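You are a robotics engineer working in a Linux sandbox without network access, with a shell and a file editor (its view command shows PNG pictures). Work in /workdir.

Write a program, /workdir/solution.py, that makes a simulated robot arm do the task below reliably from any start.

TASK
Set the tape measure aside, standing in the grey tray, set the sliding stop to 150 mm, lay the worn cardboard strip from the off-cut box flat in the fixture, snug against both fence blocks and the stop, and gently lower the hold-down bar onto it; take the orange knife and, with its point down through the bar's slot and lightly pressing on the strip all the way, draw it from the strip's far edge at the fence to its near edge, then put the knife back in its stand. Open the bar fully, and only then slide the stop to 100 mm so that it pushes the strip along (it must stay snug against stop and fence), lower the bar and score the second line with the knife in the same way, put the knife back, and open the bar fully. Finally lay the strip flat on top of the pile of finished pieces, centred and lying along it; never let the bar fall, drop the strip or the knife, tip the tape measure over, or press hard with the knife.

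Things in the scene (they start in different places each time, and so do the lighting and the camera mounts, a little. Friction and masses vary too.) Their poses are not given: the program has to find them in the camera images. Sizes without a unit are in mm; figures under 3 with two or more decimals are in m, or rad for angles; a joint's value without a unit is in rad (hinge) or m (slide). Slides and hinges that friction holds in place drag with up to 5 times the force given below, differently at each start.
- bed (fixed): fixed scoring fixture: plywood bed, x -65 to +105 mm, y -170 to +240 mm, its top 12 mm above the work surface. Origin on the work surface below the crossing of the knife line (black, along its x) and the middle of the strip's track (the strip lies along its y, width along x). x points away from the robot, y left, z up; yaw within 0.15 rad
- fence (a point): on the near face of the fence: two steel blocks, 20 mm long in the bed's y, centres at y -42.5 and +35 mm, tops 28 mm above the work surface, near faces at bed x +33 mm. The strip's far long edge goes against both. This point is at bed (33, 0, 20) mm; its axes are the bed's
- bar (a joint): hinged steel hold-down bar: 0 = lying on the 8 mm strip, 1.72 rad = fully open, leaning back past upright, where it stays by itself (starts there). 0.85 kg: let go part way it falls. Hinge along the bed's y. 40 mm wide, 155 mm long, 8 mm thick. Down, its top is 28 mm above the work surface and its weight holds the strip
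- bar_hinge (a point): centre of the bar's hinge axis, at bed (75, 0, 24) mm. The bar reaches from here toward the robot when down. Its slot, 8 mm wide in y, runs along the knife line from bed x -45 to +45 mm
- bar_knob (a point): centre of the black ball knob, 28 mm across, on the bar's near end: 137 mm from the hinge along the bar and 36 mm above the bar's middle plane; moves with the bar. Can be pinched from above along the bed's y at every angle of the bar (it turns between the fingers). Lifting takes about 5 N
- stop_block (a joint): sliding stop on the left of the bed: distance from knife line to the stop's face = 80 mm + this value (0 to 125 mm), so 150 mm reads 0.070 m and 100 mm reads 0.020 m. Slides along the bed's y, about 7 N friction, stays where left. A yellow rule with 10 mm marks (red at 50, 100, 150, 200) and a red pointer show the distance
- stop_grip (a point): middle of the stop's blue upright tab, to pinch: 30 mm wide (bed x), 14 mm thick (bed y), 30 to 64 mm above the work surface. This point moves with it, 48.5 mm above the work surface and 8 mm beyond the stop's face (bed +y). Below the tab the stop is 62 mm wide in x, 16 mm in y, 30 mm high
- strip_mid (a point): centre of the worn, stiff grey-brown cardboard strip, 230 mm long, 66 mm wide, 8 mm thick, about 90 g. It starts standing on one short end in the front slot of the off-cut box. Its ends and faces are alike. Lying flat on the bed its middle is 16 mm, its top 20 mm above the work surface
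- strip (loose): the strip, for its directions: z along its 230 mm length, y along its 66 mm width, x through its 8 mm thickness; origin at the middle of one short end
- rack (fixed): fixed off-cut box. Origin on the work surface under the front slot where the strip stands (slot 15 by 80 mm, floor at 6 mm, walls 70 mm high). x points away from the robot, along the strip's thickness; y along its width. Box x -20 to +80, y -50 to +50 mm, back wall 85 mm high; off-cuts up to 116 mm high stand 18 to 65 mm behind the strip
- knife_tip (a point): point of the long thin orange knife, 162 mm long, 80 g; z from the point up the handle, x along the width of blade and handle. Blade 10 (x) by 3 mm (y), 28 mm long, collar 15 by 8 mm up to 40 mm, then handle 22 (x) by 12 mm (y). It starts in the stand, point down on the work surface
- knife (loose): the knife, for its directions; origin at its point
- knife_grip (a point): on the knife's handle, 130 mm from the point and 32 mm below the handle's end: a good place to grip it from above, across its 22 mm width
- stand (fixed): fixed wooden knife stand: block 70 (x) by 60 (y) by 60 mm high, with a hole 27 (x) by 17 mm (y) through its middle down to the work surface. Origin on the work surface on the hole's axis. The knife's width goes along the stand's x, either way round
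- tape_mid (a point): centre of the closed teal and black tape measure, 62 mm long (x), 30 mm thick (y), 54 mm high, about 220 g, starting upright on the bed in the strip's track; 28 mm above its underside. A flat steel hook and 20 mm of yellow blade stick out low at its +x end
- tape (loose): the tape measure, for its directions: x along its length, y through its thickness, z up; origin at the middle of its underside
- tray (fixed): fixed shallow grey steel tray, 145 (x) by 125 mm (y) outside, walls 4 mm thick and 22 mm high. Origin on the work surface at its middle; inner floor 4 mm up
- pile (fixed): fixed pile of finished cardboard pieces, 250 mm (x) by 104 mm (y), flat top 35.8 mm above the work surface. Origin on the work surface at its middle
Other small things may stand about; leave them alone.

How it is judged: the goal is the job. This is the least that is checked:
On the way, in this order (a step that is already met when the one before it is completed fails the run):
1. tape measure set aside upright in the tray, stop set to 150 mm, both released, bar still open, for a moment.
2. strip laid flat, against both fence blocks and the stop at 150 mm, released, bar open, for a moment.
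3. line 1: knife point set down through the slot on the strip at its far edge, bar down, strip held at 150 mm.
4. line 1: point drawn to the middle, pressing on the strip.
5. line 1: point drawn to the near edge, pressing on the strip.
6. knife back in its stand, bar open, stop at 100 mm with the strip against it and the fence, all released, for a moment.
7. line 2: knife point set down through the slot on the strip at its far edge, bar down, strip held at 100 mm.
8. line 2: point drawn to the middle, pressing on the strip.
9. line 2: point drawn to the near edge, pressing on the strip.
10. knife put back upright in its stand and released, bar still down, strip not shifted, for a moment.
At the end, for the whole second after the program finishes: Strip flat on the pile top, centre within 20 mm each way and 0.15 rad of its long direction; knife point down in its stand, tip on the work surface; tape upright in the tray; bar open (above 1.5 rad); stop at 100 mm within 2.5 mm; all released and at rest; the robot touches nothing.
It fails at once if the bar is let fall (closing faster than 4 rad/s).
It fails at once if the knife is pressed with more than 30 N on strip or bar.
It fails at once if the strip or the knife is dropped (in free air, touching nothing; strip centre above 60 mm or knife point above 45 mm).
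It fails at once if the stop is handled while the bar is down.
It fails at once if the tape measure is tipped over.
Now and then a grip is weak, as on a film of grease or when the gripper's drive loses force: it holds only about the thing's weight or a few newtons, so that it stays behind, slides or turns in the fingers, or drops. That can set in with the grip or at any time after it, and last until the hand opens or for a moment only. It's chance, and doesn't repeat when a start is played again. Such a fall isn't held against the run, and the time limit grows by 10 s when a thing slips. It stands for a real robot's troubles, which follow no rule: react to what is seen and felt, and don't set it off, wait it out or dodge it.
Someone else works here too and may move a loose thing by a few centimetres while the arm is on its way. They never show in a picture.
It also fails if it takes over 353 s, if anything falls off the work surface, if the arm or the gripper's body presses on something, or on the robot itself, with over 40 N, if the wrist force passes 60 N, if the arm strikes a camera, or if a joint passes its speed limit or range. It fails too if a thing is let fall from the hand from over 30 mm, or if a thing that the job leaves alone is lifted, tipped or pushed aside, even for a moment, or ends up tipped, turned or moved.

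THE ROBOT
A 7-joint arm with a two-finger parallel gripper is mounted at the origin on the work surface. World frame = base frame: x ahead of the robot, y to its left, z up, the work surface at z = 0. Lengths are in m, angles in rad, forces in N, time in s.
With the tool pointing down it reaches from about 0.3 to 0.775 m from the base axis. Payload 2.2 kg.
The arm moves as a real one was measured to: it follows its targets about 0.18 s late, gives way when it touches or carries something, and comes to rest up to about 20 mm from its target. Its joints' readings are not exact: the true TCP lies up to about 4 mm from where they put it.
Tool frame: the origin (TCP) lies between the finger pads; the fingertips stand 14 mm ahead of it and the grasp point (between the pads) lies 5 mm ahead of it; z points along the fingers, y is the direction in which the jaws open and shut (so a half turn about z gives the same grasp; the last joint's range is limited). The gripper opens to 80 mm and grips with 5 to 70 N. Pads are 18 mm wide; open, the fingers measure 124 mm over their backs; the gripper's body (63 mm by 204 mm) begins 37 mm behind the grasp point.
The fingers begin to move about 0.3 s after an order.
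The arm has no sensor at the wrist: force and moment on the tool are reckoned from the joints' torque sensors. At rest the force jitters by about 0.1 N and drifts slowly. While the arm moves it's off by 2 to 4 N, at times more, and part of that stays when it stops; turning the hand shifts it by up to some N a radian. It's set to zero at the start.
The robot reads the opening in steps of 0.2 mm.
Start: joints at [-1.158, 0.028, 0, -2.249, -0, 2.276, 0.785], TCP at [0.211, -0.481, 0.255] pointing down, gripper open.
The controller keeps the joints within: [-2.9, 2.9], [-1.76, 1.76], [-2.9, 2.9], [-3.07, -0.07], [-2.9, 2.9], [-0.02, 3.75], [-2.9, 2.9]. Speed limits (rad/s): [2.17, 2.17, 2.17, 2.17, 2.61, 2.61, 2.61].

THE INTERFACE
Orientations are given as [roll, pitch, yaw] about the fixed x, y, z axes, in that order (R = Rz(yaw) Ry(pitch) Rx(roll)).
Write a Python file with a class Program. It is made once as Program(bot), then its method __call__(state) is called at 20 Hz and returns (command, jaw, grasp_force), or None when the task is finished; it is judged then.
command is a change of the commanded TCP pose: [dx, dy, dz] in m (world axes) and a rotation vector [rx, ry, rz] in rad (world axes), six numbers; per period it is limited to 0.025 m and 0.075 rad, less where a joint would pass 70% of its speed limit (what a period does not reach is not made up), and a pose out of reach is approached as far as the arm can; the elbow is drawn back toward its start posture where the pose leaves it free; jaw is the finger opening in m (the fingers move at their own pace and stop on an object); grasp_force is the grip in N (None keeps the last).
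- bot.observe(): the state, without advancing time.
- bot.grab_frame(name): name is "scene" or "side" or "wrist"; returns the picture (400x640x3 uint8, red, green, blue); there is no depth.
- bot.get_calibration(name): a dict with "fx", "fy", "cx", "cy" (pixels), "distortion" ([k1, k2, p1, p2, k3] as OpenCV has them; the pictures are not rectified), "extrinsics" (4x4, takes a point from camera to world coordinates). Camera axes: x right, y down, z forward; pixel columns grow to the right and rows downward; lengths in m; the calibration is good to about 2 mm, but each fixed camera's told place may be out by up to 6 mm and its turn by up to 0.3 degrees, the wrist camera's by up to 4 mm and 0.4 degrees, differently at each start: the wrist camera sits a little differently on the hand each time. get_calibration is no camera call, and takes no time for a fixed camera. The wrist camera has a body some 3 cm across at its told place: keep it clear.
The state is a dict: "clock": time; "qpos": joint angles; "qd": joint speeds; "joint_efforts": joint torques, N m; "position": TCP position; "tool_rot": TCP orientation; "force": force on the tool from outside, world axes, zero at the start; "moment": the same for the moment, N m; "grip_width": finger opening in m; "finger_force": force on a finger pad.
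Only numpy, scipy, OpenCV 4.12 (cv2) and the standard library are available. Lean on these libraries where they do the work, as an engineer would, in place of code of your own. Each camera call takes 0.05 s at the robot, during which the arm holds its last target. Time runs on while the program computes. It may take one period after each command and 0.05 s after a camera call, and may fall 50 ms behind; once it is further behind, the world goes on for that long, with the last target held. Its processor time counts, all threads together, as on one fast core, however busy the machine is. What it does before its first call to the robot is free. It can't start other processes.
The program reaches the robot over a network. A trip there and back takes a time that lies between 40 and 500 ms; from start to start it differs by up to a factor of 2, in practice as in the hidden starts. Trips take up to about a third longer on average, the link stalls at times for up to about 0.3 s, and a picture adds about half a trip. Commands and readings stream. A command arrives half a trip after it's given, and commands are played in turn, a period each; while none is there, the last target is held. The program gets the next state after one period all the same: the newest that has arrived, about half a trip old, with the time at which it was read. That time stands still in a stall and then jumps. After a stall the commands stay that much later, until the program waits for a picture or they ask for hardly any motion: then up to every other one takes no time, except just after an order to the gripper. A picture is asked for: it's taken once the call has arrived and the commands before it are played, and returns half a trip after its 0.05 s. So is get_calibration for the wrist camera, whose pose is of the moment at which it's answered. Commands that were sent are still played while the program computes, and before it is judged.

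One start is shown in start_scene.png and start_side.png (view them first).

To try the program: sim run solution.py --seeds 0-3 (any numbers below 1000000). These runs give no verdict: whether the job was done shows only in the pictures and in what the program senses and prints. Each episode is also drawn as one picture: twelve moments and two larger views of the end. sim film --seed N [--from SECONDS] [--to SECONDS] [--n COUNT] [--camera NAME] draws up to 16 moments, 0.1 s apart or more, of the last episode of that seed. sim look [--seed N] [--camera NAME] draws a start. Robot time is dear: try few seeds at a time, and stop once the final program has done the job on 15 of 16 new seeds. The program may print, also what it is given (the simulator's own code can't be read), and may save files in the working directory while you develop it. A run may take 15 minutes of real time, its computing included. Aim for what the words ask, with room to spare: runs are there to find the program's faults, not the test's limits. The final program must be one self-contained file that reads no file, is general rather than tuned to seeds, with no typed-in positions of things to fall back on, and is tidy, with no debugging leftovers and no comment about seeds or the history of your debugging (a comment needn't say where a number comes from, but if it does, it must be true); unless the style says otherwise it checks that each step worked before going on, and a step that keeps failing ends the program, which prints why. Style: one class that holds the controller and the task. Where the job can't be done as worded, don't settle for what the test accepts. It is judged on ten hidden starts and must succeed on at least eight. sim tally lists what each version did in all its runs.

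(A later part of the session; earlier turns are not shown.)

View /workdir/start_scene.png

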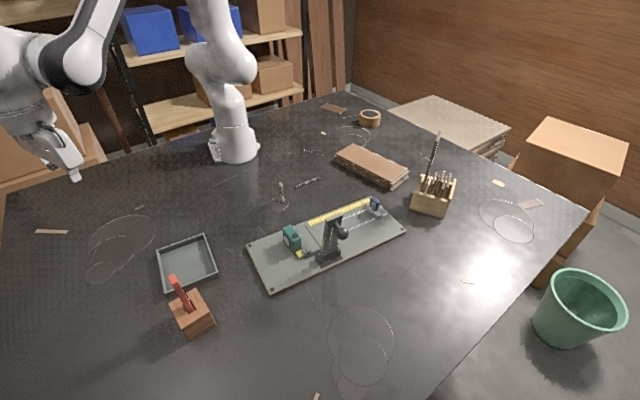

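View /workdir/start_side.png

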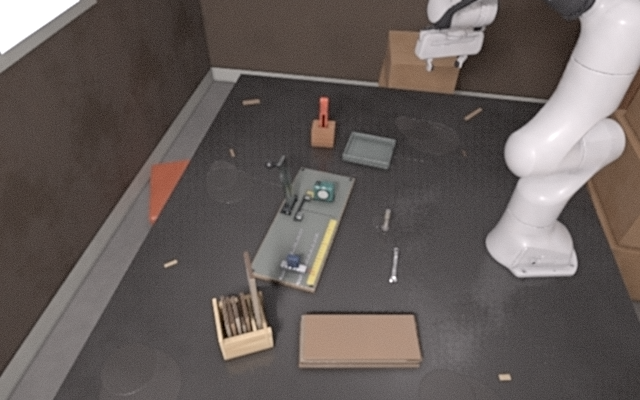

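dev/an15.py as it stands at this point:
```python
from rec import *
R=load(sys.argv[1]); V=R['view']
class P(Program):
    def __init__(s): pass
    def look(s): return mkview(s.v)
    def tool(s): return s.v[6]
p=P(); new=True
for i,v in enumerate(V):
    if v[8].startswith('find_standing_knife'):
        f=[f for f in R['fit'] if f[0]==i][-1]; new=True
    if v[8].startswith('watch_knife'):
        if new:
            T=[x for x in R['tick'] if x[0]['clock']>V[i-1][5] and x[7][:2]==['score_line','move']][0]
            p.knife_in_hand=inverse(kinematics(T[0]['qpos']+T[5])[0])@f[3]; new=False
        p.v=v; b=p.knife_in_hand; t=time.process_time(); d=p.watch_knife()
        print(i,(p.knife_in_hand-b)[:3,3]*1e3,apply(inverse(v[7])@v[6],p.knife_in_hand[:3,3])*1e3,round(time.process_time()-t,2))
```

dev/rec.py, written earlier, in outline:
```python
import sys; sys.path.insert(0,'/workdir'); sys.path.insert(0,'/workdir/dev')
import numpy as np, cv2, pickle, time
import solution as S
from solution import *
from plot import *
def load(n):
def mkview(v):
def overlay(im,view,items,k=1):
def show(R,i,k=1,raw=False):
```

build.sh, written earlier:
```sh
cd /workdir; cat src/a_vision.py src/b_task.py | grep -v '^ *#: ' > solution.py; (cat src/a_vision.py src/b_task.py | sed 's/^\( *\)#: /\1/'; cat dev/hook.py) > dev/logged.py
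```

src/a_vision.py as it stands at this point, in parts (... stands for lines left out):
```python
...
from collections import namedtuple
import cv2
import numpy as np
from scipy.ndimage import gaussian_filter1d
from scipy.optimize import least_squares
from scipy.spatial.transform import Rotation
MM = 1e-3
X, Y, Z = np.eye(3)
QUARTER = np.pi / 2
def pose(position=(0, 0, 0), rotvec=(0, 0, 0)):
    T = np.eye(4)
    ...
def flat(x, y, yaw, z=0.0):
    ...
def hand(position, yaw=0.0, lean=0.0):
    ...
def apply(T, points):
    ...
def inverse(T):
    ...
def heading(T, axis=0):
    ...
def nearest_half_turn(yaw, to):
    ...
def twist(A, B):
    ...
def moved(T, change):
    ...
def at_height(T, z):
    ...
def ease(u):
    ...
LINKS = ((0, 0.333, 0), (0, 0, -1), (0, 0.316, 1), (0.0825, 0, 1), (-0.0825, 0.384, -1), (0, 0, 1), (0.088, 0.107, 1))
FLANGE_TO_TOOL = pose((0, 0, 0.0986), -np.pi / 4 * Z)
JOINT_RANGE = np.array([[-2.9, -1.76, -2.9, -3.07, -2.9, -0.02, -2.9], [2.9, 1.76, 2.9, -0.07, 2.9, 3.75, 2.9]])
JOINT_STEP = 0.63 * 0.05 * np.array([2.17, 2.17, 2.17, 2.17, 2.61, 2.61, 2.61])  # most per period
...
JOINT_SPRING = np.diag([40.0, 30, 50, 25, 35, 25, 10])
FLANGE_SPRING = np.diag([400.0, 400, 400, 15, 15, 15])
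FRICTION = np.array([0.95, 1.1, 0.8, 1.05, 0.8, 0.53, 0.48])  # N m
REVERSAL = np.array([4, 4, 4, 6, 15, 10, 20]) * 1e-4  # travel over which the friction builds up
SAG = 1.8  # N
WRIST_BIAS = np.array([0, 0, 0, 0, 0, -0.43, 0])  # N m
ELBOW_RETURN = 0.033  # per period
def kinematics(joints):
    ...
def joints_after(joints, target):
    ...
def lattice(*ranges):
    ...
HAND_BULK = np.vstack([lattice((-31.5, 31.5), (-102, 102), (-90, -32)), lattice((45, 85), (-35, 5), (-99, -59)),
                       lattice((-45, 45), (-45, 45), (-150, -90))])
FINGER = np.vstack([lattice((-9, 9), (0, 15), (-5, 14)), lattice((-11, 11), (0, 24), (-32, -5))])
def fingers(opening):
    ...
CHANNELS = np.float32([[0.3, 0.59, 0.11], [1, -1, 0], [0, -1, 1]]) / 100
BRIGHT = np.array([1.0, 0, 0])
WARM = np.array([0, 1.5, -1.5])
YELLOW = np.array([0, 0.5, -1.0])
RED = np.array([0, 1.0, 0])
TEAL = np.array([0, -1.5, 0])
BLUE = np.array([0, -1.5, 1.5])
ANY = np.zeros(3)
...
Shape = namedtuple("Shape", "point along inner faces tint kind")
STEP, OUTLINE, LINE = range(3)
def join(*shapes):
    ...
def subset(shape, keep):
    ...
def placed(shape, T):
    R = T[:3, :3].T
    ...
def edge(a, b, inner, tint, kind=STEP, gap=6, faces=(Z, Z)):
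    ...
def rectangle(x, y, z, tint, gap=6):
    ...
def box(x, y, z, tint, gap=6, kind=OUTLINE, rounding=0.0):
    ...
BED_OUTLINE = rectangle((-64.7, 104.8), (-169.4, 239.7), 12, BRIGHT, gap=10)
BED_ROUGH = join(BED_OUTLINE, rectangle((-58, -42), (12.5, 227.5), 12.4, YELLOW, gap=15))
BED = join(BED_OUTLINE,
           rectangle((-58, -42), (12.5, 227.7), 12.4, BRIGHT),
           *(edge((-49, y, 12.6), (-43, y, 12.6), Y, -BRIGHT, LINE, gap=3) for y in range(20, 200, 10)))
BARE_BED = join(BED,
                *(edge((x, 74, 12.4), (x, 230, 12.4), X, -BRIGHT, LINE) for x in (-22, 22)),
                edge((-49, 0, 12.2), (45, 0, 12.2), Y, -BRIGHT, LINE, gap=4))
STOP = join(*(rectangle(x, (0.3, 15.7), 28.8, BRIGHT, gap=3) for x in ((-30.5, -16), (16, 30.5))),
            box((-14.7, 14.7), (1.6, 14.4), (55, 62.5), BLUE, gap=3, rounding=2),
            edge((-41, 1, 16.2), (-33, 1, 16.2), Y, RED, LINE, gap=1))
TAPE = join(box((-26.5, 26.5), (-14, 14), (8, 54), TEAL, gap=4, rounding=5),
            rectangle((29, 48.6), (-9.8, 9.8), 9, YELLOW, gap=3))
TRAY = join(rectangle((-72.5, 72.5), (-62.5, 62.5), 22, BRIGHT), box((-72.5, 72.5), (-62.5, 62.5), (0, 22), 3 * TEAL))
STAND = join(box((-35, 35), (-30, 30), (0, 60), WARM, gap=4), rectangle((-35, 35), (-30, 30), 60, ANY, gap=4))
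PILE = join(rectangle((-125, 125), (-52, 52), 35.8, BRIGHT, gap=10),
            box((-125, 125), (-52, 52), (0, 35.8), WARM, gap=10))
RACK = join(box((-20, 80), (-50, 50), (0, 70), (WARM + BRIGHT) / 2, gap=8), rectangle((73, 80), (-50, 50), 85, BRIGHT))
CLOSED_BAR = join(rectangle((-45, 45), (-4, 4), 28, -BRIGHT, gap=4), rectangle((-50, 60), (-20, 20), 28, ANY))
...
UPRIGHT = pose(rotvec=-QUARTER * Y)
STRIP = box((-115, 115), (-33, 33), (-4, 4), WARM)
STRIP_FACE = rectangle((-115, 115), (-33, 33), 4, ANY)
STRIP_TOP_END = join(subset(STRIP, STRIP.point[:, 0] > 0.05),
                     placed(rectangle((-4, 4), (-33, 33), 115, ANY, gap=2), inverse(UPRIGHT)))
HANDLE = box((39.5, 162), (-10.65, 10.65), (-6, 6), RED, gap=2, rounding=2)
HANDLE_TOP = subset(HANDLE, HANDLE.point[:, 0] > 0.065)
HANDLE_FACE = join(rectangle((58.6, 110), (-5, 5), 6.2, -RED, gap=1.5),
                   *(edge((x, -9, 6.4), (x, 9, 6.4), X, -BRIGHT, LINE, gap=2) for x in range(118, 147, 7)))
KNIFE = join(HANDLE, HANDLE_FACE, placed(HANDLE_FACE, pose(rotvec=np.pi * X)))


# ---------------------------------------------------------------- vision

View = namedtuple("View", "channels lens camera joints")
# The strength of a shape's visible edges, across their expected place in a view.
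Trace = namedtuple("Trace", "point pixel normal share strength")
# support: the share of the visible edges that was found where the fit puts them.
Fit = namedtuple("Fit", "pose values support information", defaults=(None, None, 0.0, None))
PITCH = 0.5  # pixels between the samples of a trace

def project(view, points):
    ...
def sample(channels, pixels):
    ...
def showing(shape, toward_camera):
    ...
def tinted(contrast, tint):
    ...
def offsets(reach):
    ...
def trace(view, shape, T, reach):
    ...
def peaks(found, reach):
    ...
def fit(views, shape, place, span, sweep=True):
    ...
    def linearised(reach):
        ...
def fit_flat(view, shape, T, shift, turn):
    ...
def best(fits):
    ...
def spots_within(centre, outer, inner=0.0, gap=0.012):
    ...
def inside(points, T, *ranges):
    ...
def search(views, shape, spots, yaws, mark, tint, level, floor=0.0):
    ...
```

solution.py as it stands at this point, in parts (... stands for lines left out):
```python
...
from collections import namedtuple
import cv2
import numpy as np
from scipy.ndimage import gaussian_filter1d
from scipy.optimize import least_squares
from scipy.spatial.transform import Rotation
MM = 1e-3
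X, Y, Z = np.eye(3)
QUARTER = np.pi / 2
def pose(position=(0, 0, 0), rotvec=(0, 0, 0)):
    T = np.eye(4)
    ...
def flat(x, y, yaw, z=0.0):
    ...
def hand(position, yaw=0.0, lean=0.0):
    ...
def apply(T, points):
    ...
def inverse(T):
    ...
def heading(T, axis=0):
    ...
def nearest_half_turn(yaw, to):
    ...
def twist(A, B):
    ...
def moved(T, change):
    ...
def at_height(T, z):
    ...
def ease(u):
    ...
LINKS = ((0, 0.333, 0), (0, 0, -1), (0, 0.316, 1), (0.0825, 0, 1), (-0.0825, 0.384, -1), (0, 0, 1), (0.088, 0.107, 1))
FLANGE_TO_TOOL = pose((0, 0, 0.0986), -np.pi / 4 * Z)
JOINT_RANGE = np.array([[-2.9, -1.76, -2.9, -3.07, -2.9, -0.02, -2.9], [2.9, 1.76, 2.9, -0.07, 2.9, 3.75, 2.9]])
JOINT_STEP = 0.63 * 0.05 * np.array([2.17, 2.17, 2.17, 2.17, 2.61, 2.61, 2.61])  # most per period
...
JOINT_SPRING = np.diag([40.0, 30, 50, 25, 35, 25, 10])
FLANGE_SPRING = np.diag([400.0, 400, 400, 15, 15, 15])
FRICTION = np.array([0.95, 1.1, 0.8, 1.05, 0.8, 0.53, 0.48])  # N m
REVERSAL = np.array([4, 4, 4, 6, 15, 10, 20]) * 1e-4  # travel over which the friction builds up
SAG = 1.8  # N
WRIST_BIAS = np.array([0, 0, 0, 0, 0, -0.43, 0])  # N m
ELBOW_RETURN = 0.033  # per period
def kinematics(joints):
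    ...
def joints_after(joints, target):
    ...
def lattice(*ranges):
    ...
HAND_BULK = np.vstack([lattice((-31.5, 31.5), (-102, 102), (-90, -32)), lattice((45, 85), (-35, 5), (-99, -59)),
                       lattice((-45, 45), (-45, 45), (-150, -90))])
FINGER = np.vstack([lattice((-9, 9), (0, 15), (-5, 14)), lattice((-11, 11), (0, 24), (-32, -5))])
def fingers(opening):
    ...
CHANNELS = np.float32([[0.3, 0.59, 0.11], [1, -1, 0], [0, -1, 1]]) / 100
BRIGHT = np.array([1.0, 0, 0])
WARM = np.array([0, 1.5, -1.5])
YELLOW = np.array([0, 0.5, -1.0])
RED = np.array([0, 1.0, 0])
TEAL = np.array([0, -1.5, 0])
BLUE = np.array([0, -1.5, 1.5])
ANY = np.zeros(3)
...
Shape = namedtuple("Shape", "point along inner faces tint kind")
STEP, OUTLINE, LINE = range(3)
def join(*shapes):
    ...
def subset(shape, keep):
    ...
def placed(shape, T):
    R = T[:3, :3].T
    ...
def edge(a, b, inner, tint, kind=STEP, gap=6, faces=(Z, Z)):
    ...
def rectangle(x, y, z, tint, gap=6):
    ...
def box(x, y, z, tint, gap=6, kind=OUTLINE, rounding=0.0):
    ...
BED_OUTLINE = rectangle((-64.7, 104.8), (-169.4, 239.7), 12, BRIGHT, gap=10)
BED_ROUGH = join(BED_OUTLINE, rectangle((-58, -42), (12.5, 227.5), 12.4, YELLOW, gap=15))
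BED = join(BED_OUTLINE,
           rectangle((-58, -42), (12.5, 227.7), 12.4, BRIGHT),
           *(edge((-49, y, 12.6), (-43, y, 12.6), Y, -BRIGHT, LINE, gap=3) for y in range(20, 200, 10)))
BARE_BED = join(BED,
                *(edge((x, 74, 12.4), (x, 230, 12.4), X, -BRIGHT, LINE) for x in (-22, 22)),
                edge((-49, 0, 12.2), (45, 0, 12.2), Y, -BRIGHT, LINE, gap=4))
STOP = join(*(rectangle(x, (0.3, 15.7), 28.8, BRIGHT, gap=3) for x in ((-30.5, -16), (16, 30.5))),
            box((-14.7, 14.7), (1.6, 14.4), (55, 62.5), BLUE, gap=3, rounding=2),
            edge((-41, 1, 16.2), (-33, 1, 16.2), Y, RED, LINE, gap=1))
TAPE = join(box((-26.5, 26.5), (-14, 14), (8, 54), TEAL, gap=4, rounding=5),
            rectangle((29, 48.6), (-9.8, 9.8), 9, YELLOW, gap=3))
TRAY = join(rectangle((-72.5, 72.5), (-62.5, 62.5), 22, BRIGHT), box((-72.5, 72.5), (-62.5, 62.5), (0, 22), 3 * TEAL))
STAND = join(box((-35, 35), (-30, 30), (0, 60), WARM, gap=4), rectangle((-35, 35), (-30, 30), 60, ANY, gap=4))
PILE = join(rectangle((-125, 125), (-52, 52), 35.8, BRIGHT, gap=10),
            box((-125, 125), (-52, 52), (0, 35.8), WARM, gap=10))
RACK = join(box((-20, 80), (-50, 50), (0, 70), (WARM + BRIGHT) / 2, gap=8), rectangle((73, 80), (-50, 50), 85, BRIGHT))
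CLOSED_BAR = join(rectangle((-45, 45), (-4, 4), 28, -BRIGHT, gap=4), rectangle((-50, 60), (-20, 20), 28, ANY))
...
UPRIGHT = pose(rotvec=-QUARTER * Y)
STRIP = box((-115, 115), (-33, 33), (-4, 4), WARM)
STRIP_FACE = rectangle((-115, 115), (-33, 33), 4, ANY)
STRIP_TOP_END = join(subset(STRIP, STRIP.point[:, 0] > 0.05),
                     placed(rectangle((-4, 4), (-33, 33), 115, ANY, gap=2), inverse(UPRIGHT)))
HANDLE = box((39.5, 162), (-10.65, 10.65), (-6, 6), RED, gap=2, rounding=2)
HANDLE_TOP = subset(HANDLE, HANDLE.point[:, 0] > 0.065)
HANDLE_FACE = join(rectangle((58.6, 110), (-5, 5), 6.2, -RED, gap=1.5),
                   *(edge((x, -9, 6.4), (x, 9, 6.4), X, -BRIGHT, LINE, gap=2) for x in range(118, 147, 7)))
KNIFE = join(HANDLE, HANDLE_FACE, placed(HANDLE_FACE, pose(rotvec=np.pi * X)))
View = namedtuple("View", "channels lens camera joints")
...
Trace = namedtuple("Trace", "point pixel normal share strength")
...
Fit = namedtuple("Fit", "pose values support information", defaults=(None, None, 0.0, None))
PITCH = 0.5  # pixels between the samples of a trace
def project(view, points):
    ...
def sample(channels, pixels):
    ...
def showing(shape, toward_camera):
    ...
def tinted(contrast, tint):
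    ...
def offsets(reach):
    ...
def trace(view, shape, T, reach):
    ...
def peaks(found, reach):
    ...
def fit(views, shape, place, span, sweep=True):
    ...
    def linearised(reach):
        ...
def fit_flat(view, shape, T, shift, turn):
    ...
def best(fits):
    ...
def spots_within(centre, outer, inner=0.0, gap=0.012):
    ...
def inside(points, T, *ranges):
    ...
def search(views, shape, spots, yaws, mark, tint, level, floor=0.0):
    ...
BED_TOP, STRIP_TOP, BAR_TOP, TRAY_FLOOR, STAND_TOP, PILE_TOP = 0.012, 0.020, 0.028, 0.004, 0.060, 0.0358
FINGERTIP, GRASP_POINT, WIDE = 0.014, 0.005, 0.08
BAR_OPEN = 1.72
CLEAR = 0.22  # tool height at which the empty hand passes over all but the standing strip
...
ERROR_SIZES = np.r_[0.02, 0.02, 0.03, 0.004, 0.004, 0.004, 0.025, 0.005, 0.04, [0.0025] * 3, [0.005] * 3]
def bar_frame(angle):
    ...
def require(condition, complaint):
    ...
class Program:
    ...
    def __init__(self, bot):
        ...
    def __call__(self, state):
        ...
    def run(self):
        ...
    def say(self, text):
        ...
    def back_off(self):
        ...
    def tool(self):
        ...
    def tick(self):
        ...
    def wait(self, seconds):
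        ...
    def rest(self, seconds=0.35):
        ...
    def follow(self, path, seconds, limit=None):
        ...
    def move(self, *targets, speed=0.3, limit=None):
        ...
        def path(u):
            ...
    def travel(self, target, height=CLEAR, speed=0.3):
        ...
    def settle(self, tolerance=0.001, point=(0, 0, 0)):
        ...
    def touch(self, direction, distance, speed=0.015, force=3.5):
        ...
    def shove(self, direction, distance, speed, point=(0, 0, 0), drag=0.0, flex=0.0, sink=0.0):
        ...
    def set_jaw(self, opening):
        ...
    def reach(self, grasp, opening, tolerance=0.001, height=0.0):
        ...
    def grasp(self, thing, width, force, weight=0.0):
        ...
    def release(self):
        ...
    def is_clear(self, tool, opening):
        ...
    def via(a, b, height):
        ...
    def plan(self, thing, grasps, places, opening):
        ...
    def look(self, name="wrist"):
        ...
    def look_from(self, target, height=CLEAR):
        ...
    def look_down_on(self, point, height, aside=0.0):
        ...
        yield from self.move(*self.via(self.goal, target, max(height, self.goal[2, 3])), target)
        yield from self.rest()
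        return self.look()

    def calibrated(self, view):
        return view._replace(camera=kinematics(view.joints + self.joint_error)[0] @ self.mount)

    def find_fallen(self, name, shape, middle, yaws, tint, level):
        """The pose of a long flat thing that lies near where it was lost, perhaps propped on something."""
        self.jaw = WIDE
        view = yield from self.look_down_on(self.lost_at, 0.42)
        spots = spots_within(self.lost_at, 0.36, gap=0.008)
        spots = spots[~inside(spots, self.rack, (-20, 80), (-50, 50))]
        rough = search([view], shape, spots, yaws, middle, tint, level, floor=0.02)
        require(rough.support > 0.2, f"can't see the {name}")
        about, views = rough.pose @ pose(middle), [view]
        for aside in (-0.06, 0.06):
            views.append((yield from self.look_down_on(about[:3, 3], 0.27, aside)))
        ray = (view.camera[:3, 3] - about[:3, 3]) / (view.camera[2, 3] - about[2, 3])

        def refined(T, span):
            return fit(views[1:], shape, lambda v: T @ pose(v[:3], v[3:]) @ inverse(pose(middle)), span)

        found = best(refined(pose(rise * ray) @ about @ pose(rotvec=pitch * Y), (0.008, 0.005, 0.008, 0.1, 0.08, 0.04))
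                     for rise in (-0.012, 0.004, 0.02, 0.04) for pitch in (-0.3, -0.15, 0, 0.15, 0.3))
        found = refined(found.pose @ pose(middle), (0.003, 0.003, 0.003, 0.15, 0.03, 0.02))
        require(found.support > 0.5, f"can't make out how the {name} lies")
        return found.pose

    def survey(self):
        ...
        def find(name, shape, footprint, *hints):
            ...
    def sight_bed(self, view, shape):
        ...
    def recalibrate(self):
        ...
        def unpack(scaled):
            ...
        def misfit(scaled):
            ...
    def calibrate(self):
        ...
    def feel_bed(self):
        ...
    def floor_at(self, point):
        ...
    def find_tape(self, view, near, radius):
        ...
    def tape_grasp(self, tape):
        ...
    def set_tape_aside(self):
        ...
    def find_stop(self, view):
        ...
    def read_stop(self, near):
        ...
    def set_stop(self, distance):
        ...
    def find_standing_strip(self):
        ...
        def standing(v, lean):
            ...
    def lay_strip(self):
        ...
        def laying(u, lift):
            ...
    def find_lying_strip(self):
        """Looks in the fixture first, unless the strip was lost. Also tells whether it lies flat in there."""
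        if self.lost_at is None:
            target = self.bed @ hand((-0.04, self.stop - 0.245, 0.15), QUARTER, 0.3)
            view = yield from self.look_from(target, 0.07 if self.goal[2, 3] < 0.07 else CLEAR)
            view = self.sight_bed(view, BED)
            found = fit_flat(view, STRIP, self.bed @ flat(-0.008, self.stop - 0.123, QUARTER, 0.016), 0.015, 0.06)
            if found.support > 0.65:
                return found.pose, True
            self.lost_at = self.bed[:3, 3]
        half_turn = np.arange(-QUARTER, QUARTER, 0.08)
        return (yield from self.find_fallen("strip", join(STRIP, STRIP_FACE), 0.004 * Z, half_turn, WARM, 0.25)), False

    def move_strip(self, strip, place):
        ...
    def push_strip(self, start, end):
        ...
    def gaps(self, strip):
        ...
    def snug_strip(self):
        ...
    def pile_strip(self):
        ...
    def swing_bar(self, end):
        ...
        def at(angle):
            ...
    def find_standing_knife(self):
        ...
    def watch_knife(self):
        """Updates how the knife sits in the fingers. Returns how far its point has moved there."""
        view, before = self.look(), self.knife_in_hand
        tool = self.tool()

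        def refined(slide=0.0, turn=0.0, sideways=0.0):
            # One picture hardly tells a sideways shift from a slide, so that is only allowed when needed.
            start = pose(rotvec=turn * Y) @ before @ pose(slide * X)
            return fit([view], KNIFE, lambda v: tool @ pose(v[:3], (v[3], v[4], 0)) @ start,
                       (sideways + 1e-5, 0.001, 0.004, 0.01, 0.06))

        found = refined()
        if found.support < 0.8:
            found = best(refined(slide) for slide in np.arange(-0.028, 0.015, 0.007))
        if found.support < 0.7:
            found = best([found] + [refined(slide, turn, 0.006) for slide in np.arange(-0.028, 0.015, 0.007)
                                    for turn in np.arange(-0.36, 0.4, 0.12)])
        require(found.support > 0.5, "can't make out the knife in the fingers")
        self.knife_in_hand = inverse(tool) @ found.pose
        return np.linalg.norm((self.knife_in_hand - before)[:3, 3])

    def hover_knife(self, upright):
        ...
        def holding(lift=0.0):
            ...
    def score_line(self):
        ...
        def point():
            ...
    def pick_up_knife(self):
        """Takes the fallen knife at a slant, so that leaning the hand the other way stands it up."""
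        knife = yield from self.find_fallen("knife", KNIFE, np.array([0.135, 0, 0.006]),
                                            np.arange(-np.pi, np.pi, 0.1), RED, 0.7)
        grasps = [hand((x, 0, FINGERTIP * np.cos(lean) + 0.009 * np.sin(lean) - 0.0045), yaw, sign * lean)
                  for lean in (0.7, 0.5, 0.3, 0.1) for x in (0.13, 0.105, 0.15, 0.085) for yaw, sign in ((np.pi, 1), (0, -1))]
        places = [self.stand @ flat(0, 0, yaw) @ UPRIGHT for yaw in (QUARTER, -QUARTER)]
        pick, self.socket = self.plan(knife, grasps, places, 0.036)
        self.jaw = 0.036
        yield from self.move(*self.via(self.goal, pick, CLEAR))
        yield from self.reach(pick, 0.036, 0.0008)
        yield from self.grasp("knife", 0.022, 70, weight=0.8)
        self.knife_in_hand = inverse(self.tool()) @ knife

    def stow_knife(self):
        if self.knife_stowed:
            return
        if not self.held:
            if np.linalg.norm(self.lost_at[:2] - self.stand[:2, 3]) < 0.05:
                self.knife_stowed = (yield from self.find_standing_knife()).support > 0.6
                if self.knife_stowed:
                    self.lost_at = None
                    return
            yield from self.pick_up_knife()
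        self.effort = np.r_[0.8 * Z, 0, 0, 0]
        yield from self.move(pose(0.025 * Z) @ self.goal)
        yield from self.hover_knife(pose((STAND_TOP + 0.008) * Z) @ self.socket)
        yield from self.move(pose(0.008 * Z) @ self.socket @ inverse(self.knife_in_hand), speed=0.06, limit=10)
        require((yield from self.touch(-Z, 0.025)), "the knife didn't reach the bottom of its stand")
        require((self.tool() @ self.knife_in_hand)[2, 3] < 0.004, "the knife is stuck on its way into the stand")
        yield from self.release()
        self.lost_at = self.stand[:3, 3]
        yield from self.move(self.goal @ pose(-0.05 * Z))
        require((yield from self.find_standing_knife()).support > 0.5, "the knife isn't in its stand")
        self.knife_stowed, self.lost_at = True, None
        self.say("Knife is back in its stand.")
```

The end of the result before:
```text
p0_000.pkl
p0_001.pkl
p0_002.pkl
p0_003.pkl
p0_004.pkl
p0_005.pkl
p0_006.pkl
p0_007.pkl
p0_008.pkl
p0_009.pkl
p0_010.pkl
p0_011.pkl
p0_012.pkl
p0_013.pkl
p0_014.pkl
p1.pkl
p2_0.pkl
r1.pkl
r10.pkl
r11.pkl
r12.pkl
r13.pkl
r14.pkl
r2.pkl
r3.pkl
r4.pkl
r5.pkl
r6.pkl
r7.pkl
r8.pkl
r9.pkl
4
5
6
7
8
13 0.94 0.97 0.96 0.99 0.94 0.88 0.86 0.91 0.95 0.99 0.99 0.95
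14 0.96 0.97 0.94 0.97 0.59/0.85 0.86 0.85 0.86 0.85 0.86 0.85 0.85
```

```bash
cd /workdir && python3 - <<'E'
p='src/b_task.py'; s=open(p).read()
old=s[s.index("        found = refined()\n"):s.index('        require(found.support > 0.5, "can\'t make out the knife in the fingers")')]
new='''        found = refined()
        if found.support < 0.75 or abs(found.values[2]) > 0.0025:
            found = best(refined(slide, turn, 0.006) for slide in np.arange(-0.035, 0.015, 0.007)
                         for turn in np.arange(-0.36, 0.4, 0.12))
'''
s=s.replace(old,new)
s=s.replace("so that is only allowed when needed.","so that is only allowed after a slip.")
s=s.replace("yield from self.move(pose(0.008 * Z) @ self.socket","yield from self.move(pose(0.014 * Z) @ self.socket")
s=s.replace('''touch(-Z, 0.025)), "the knife didn't reach''','''touch(-Z, 0.03)), "the knife didn't reach''')
s=s.replace('''[2, 3] < 0.004, "the knife is stuck''','''[2, 3] < 0.008, "the knife is stuck''')
open(p,'w').write(s)
E
sh dev/build.sh; python3 dev/an15.py 14;python3 dev/an15.py 13
mk(){ (cat dev/logged.py; echo "INJECT=$2; STOP_AT='$3'"; cat dev/inject.py) > dev/$1.py; }
mk injB "[(['score_line','hover_knife'],1.0),(['stow_knife','hover_knife'],1.2),(['pile_strip','move_strip','move'],2.0)]" none
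sim run dev/injB.py --seeds 6
```

```text
27 [ 0.256  0.469 -0.966] [ 30.852   0.741 105.501] 0.02
28 [-0.005 -0.032 -0.017] [31.898  0.217 33.877] 0.01
29 [-0.076 -0.365 -0.008] [32.745  0.158 20.214] 0.01
30 [ 0.048  0.512 -0.054] [-32.217   0.227  20.062] 0.01
31 [-0.556 -0.551 32.912] [  36.828 -336.584   71.207] 3.93
32 [ 0.047 -0.078 -0.011] [  37.043 -338.741   56.475] 0.05
33 [-0.01  -0.057 -0.016] [  34.665 -334.386   90.614] 0.03
34 [-0.019  0.003  0.024] [  36.262 -339.218   56.153] 0.04
35 [ 0.013 -0.009 -0.015] [  37.03 -336.9    91.71] 0.05
36 [0.002 0.023 0.015] [  36.403 -339.151   56.022] 0.03
37 [-0.002  0.008 -0.012] [  36.191 -336.521   91.277] 0.04
38 [ 0.005 -0.011  0.009] [  36.314 -338.751   55.977] 0.05
17 [ 0.856  0.49  -0.776] [ 31.738   1.482 104.988] 0.02
18 [-0.028  0.037  0.018] [32.22  -0.164 32.814] 0.01
19 [ 0.047 -0.466 -0.015] [33.028 -0.411 20.575] 0.01
20 [-0.007  0.195 -0.033] [-32.345   0.132  20.479] 0.01
21 [-0.095 -0.088  0.226] [-153.701 -314.382  101.612] 0.01
22 [ 0.058  0.315 -0.042] [-153.51  -315.442   69.573] 0.01
28 [-0.191  0.161 -0.136] [ 31.502   0.518 104.333] 0.01
29 [ 0.016 -0.283 -0.003] [31.775  0.076 34.717] 0.01
30 [ 0.202 -0.536 -0.037] [32.077  0.004 20.02 ] 0.01
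31 [-0.209  0.232 -0.019] [-32.972   0.253  19.83 ] 0.01
32 [ 0.465 -0.05  -0.165] [-153.354 -314.183  101.351] 0.01
33 [-0.009 -0.03  -0.009] [-153.731 -315.954   66.876] 0.01
seed 6: ran (154.04 s, 5.3 s of it while the program computed)
  peaks (forces smoothed over 0.04 s; joint_speed as a share of its limit): {'wrist_N': 12.46, 'joint_speed': 0.66}
  printed:
    LOG /workdir/data/r15.pkl
     33 s  Tape measure stands in the tray, 1 mm from its middle.
     54 s  Stop at 150.7 mm, moved with 13 N.
     87 s  Strip lies -0.3 mm from the fence, 0.9 mm from the stop.
    100 s  Bar is down.
    INJECT (['score_line', 'hover_knife'], 1.0) 109.9
    WEAK 110.4 0.0 22.2 ['score_line', 'hover_knife']
    111 s  Trouble in score_line: the knife slipped from the fingers.
    firm 110.9 0.0 15.9 ['back_off', 'rest']
    121 s  Trouble in score_line: it lies where the hand can't take it.
    130 s  Trouble in score_line: it lies where the hand can't take it.
    152 s  Trouble in score_line: can't make out the knife in the fingers.
    152 s  Giving up: score_line keeps failing.
    survey@0 calibrate@0 set_tape_aside@16 feel_bed@33 set_stop@37 lay_strip@53 snug_strip@73 swing_bar@87 score_line@100 back_off@111 score_line@112 back_off@121 score_line@122 back_off@129 score_line@131 end@152
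    errors [  1.318   1.124   9.195  -3.057   4.351  -2.838  25.723  -0.575 -47.76   -1.23   -1.359   3.497   2.567   4.412   0.957]
seed 6 drawn, picture: /workdir/pics/film_34_6.png
1 run
```

```bash
cd /workdir && python3 dev/rec.py 15 l | tail -14; python3 dev/rec.py 15 17:28 1
```

View /workdir/pics/a.png

View /workdir/pics/film_34_6.png

```text
13 57.2 look_from<find_standing_strip
14 74.9 look_from<find_lying_strip
15 87.3 look_from<find_lying_strip
16 104.2 find_standing_knife<score_line
17 116.2 look_down_on<find_fallen
18 119.1 look_down_on<find_fallen
19 121.1 look_down_on<find_fallen
20 124.7 look_down_on<find_fallen
21 127.6 look_down_on<find_fallen
22 129.6 look_down_on<find_fallen
23 133.2 look_down_on<find_fallen
24 136.3 look_down_on<find_fallen
25 138.2 look_down_on<find_fallen
26 151.9 watch_knife<hover_knife
```

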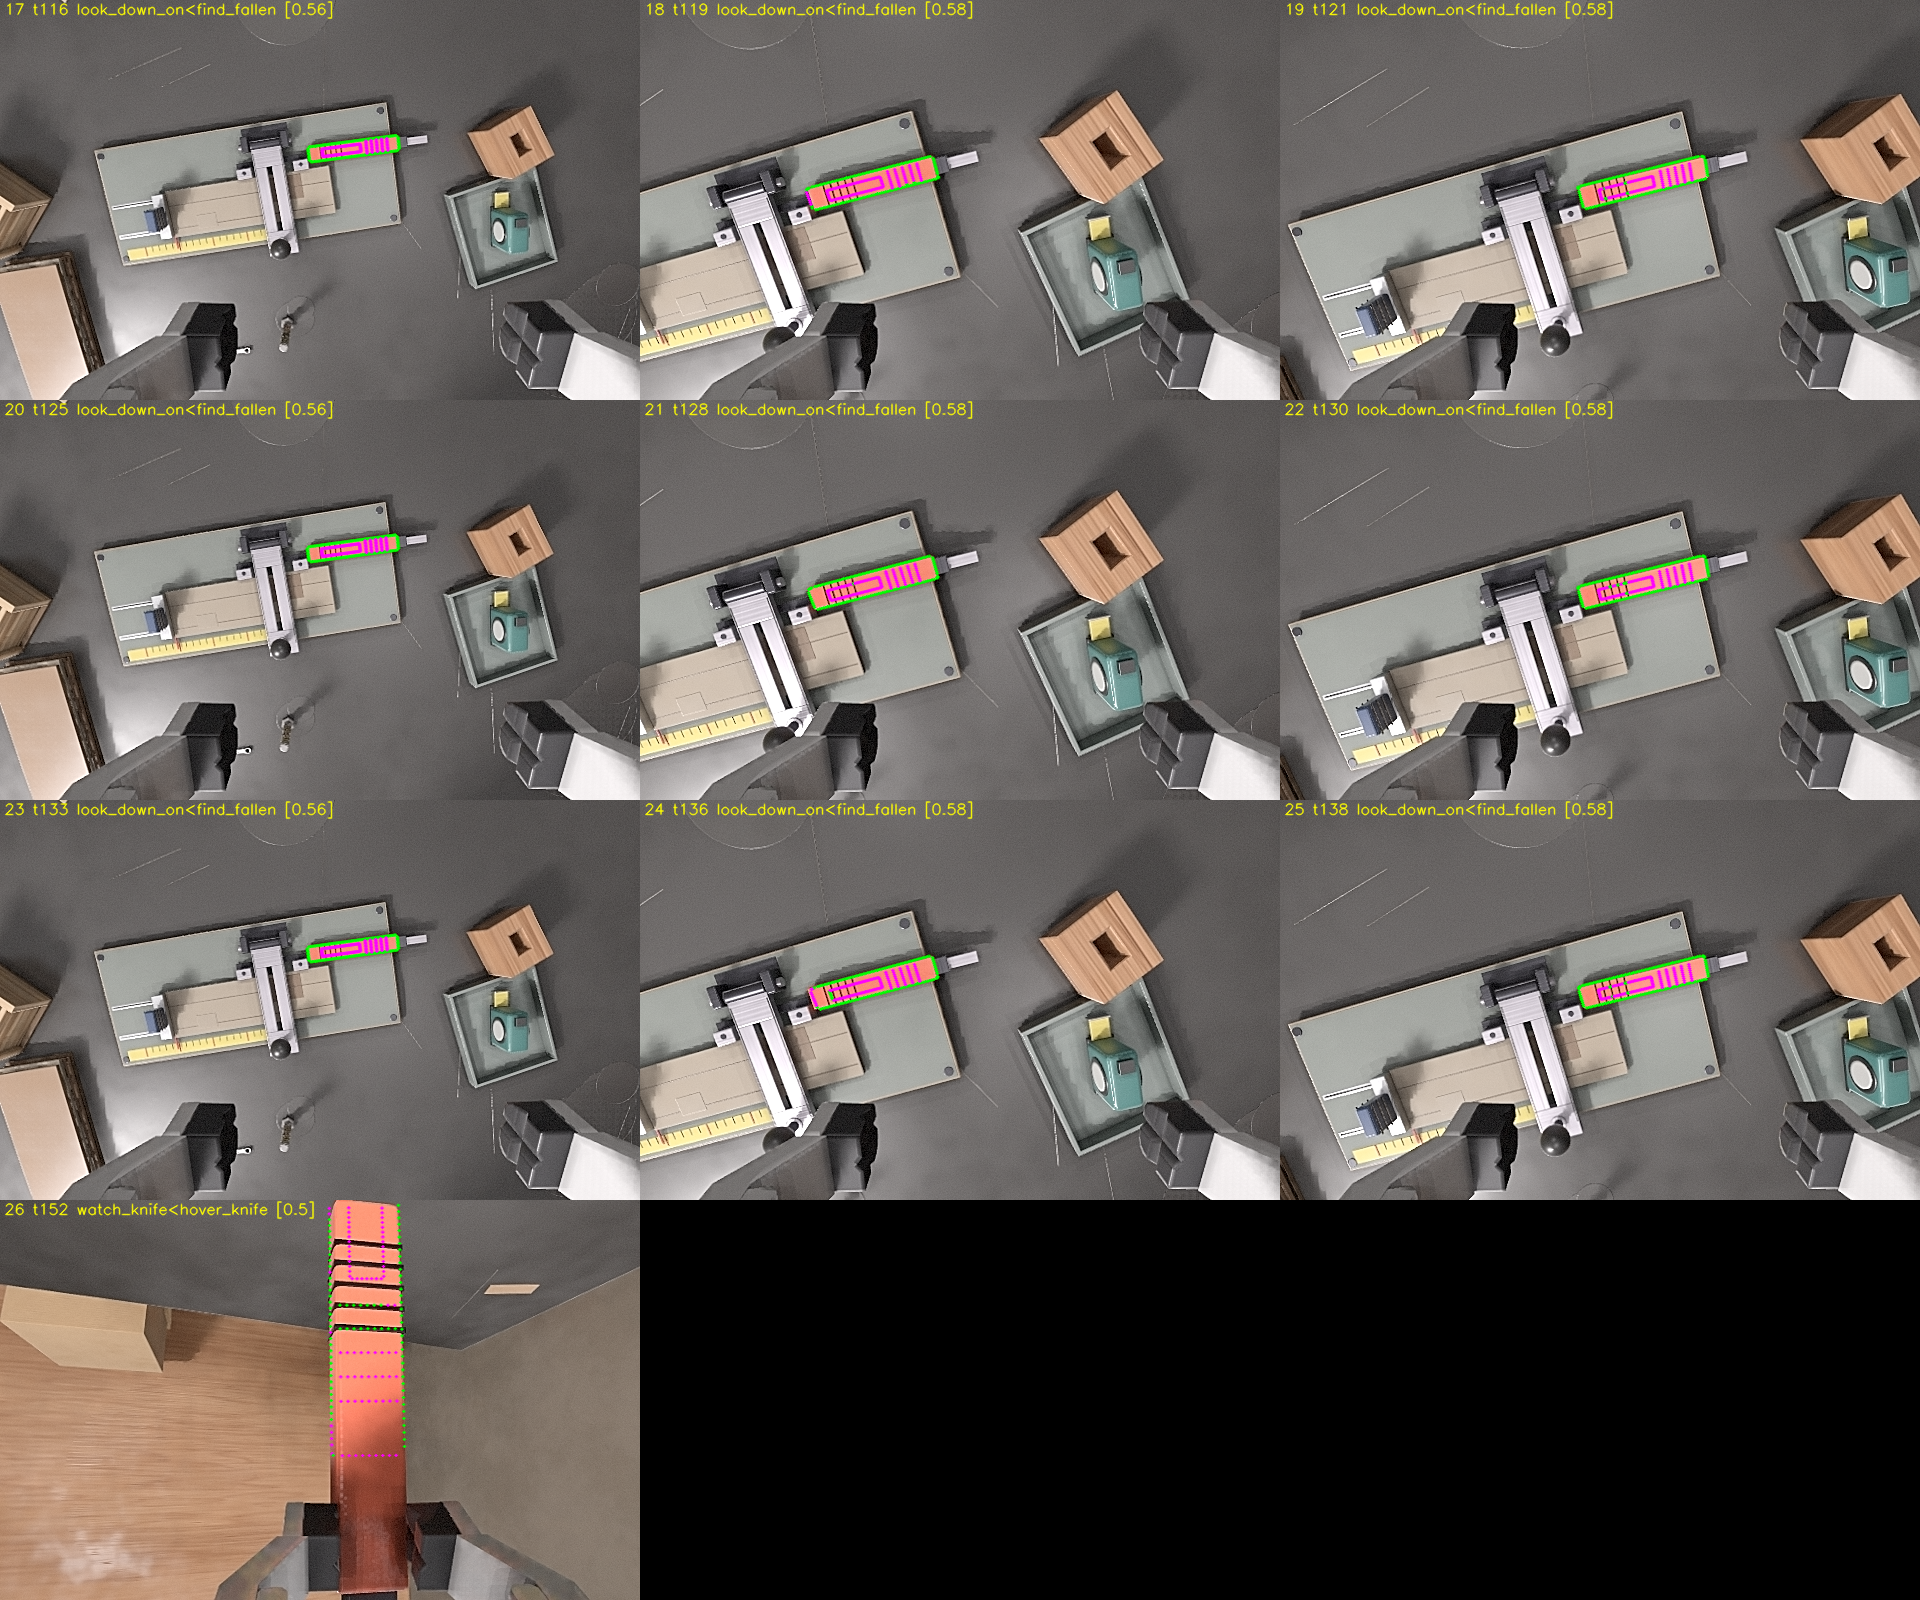

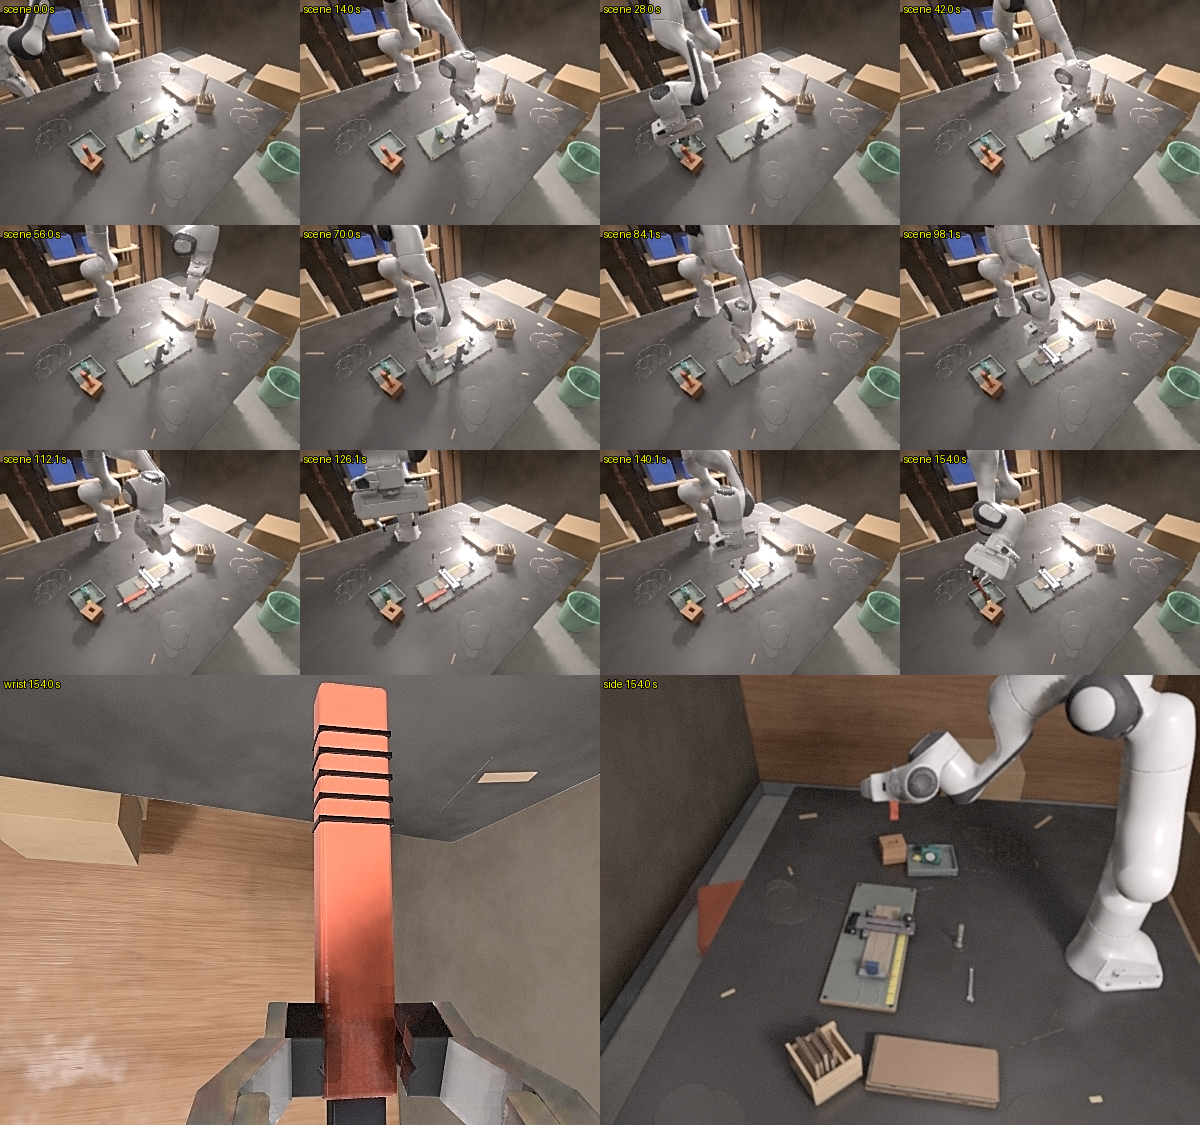

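```bash
cd /workdir && python3 - <<'E'
p='src/a_vision.py'; s=open(p).read()
old=s[s.index("HANDLE_FACE = "):s.index("\n\n# ---------------------------------------------------------------- vision")]
new='''RIBS = join(*(edge((x, -9, 6.4), (x, 9, 6.4), X, -BRIGHT, LINE, gap=2) for x in range(118, 147, 7)))
HELD_KNIFE = join(HANDLE, RIBS, placed(RIBS, pose(rotvec=np.pi * X)))
KNIFE = join(HELD_KNIFE, rectangle((0, 28), (-5, 5), 1, ANY, gap=2))
'''
s=s.replace(old,new); open(p,'w').write(s)
p='src/b_task.py'; s=open(p).read()
s=s.replace("return fit([view], KNIFE, lambda","return fit([view], HELD_KNIFE, lambda")
s=s.replace('''    def find_fallen(self, name, shape, middle, yaws, tint, level):
        """The pose of a long flat thing that lies near where it was lost, perhaps propped on something."""''',
'''    def find_fallen(self, name, shape, mark, middle, tint, level):
        """The pose of a long flat thing that lies near where it was lost, perhaps propped on something.

        It has the tint at its point mark, and looks much the same after a half turn about middle.
        """''')
s=s.replace("rough = search([view], shape, spots, yaws, middle, tint, level, floor=0.02)","rough = search([view], shape, spots, np.arange(-np.pi, np.pi, 0.1), mark, tint, level, floor=0.02)")
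s=s.replace("        found = refined(found.pose @ pose(middle), (0.003, 0.003, 0.003, 0.15, 0.03, 0.02))\n",
"""        found = best(refined(found.pose @ pose(middle, yaw * Z), (0.003, 0.003, 0.003, 0.15, 0.03, 0.02))
                     for yaw in (0, np.pi))
""")
s=s.replace('''        half_turn = np.arange(-QUARTER, QUARTER, 0.08)
        return (yield from self.find_fallen("strip", join(STRIP, STRIP_FACE), 0.004 * Z, half_turn, WARM, 0.25)), False''',
'''        return (yield from self.find_fallen("strip", join(STRIP, STRIP_FACE), 0.004 * Z, 0 * Z, WARM, 0.25)), False''')
s=s.replace('''        knife = yield from self.find_fallen("knife", KNIFE, np.array([0.135, 0, 0.006]),
                                            np.arange(-np.pi, np.pi, 0.1), RED, 0.7)''','''        knife = yield from self.find_fallen("knife", KNIFE, (0.135, 0, 0.006), 0.101 * X, RED, 0.7)''')
open(p,'w').write(s)
E
sh dev/build.sh; python3 dev/an15.py 14;python3 dev/an15.py 13; python3 dev/rec.py 15 16 1; cat dev/t_survey.py | head -30
```

```bash
cd /workdir && cat > dev/an18.py <<'E'
from rec import *
# replay find_fallen + plan from a record:  N first_view thing
R=load(sys.argv[1]); V=R['view']; i0=int(sys.argv[2])
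class P(Program):
    def __init__(s): pass
    def look_down_on(s,*a):
        s.i+=1; return mkview(V[s.i-1]); yield
p=P(); p.i=i0
def last(shape):
    fs=[f for f in R['fit'] if len(f[2][0])==len(shape.kind) and f[0] is not None and f[0]<i0]
    k=max(f[0] for f in fs); return max((f for f in fs if f[0]==k),key=lambda f:f[5])[3]
p.bed=V[i0][7]; p.stand=last(STAND); p.rack=last(RACK); p.pile=last(PILE); p.tray=last(TRAY); p.stop=.15; p.bar=0; p.knife_stowed=False
T=[x for x in R['tick'] if x[0]['clock']>V[i0+2][5]][0]; p.joints=T[0]['qpos']; p.goal=T[1]
p.lost_at=V[i0][6][:3,3]
def run(g):
    try:
        while 1: next(g)
    except StopIteration as e: return e.value
t=time.process_time()
if sys.argv[3]=='k':
    K=run(p.find_fallen("knife", KNIFE, (0.135, 0, 0.006), 0.101 * X, RED, 0.7)); sh=KNIFE
else:
    sh=join(STRIP, STRIP_FACE); K=run(p.find_fallen("strip", sh, 0.004 * Z, 0 * Z, WARM, 0.25))
print(time.process_time()-t); print(inverse(p.bed)@K)
sheet([overlay(V[j][1],mkview(V[j]),[(None,sh,K)],1.5) for j in (i0+1,i0+2)],'pics/a.png',2)
if sys.argv[3]=='k':
    for lean in (0.9,0.7, 0.5, 0.3, 0.1):
        print(lean,[(p.is_clear(K@hand((x, 0, FINGERTIP * np.cos(lean) + 0.009 * np.sin(lean) - 0.0045), yaw, sign * lean),.036)) for x in (0.13, 0.105, 0.15, 0.085) for yaw, sign in ((np.pi, 1), (0, -1))])
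    p.i=i0; p.via0=p.via
    g=p.pick_up_knife()
    def mv(*a,**k): print('move to',a[-1]); raise SystemExit
    pl=p.plan
    def plan(*a):
        t=time.process_time(); pick,place=pl(*a); print('grasp',inverse(K)@pick,'place',place,time.process_time()-t); raise SystemExit
    p.plan=plan; run(g)
E
python3 dev/an18.py 14 20 s;  python3 dev/an18.py 15 20 k; python3 dev/an18.py 15 17 k
```

```text
27 [ 0.183  0.716 -0.977] [ 31.099   0.669 105.509] 0.01
28 [-0.002 -0.011 -0.019] [32.166  0.148 33.888] 0.01
29 [-0.06  -0.384  0.   ] [32.994  0.105 20.218] 0.01
30 [-0.035  0.535 -0.069] [-31.945   0.092  20.079] 0.01
31 [-0.605 -0.614 31.206] [  37.012 -336.82    72.928] 2.05
32 [ 0.304 -0.138 -0.081] [  37.236 -338.701   58.266] 0.03
33 [-0.052 -0.06  -0.003] [  34.865 -334.411   92.391] 0.03
34 [0.026 0.025 0.007] [  36.479 -339.179   57.948] 0.03
35 [-0.05  -0.033  0.009] [  37.221 -336.932   93.48 ] 0.03
36 [ 0.05   0.028 -0.004] [  36.601 -339.119   57.812] 0.03
37 [-0.052  0.004  0.007] [  36.386 -336.558   93.046] 0.03
38 [ 0.083 -0.002 -0.016] [  36.524 -338.698   57.772] 0.03
17 [ 0.304  0.87  -0.581] [ 32.118   0.934 104.786] 0.01
18 [-0.15   0.235  0.094] [32.799 -0.833 32.535] 0.01
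19 [ 0.005 -0.519 -0.023] [33.555 -1.123 20.308] 0.01
20 [ 0.28  -0.006 -0.162] [-32.021  -0.293  20.341] 0.01
21 [ 0.365 -0.768  0.073] [-154.052 -314.315  101.634] 0.01
22 [ 0.055  0.117 -0.041] [-154.058 -315.359   69.592] 0.01
28 [-0.528  0.491 -0.162] [ 31.832   0.18  104.353] 0.01
29 [ 0.101 -0.312 -0.002] [32.076 -0.177 34.74 ] 0.01
30 [ 0.231 -0.502 -0.032] [32.411 -0.22  20.041] 0.01
31 [-0.262  0.117 -0.036] [-32.752  -0.024  19.865] 0.01
32 [ 0.681 -0.437 -0.153] [-153.526 -314.227  101.375] 0.01
33 [ 0.037 -0.048 -0.003] [-153.918 -315.95    66.895] 0.01
from rec import *
import glob
class Bot:
    def __init__(s,d): s.d=d
    def observe(s): return s.d['st']
    def grab_frame(s,n): return s.d[n][0]
    def get_calibration(s,n): return s.d[n][1]
ims=[]
for fn in sorted(glob.glob('data/p0_*')):
    d=pickle.load(open(fn,'rb')); P=Program(Bot(d)); t=time.process_time()
    list(P.survey())
    print(fn[-7:-4],*['%.3f %.3f %5.2f |'%(*T[:2,3],heading(T)) for T in (P.bed,P.tray,P.stand,P.pile,P.rack)],round(time.process_time()-t,2))
    ims.append(overlay(d['side'][0],P.look('side'),[(None,BED_ROUGH,P.bed),(None,TRAY,P.tray),(None,STAND,P.stand),(None,PILE,P.pile),(None,RACK,P.rack)])[70:400,170:470])
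sheet(ims,'pics/a.png',5)
```

```text
2.618501372
[[ 0.078  0.997  0.006 -0.122]
 [-0.997  0.078  0.002  0.121]
 [ 0.002 -0.006  1.     0.003]
 [ 0.     0.     0.     1.   ]]
2.144592845
[[ 0.024 -0.991 -0.132  0.048]
 [ 1.     0.022  0.012 -0.218]
 [-0.008 -0.132  0.991  0.018]
 [ 0.     0.     0.     1.   ]]
0.9 [False, False, False, False, False, False, False, False]
0.7 [False, False, False, False, False, False, False, False]
0.5 [False, False, False, False, False, False, False, False]
0.3 [False, False, False, False, False, False, False, False]
0.1 [False, False, False, False, False, False, False, False]
2.154922272
[[ 0.023 -0.991 -0.128  0.048]
 [ 1.     0.022  0.013 -0.218]
 [-0.011 -0.129  0.992  0.018]
 [ 0.     0.     0.     1.   ]]
0.9 [False, False, False, False, False, False, False, False]
0.7 [False, False, False, False, False, False, False, False]
0.5 [False, False, False, False, False, False, False, False]
0.3 [False, False, False, False, False, False, False, False]
0.1 [False, False, False, False, False, False, False, False]
Traceback (most recent call last):
  File "/workdir/dev/an18.py", line 35, in <module>
    p.plan=plan; run(g)
                 ~~~^^^
  File "/workdir/dev/an18.py", line 17, in run
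    while 1: next(g)
             ~~~~^^^
  File "/workdir/solution.py", line 1147, in pick_up_knife
    pick, self.socket = self.plan(knife, grasps, places, 0.036)
                        ~~~~~~~~~^^^^^^^^^^^^^^^^^^^^^^^^^^^^^^
  File "/workdir/dev/an18.py", line 34, in plan
    t=time.process_time(); pick,place=pl(*a); print('grasp',inverse(K)@pick,'place',place,time.process_time()-t); raise SystemExit
                                      ~~^^^^
  File "/workdir/solution.py", line 681, in plan
    raise RuntimeError("it lies where the hand can't take it")
RuntimeError: it lies where the hand can't take it
Traceback (most recent call last):
  File "/workdir/dev/an18.py", line 35, in <module>
    p.plan=plan; run(g)
                 ~~~^^^
  File "/workdir/dev/an18.py", line 17, in run
    while 1: next(g)
             ~~~~^^^
  File "/workdir/solution.py", line 1147, in pick_up_knife
    pick, self.socket = self.plan(knife, grasps, places, 0.036)
                        ~~~~~~~~~^^^^^^^^^^^^^^^^^^^^^^^^^^^^^^
  File "/workdir/dev/an18.py", line 34, in plan
    t=time.process_time(); pick,place=pl(*a); print('grasp',inverse(K)@pick,'place',place,time.process_time()-t); raise SystemExit
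                                      ~~^^^^
  File "/workdir/solution.py", line 681, in plan
    raise RuntimeError("it lies where the hand can't take it")
RuntimeError: it lies where the hand can't take it
```

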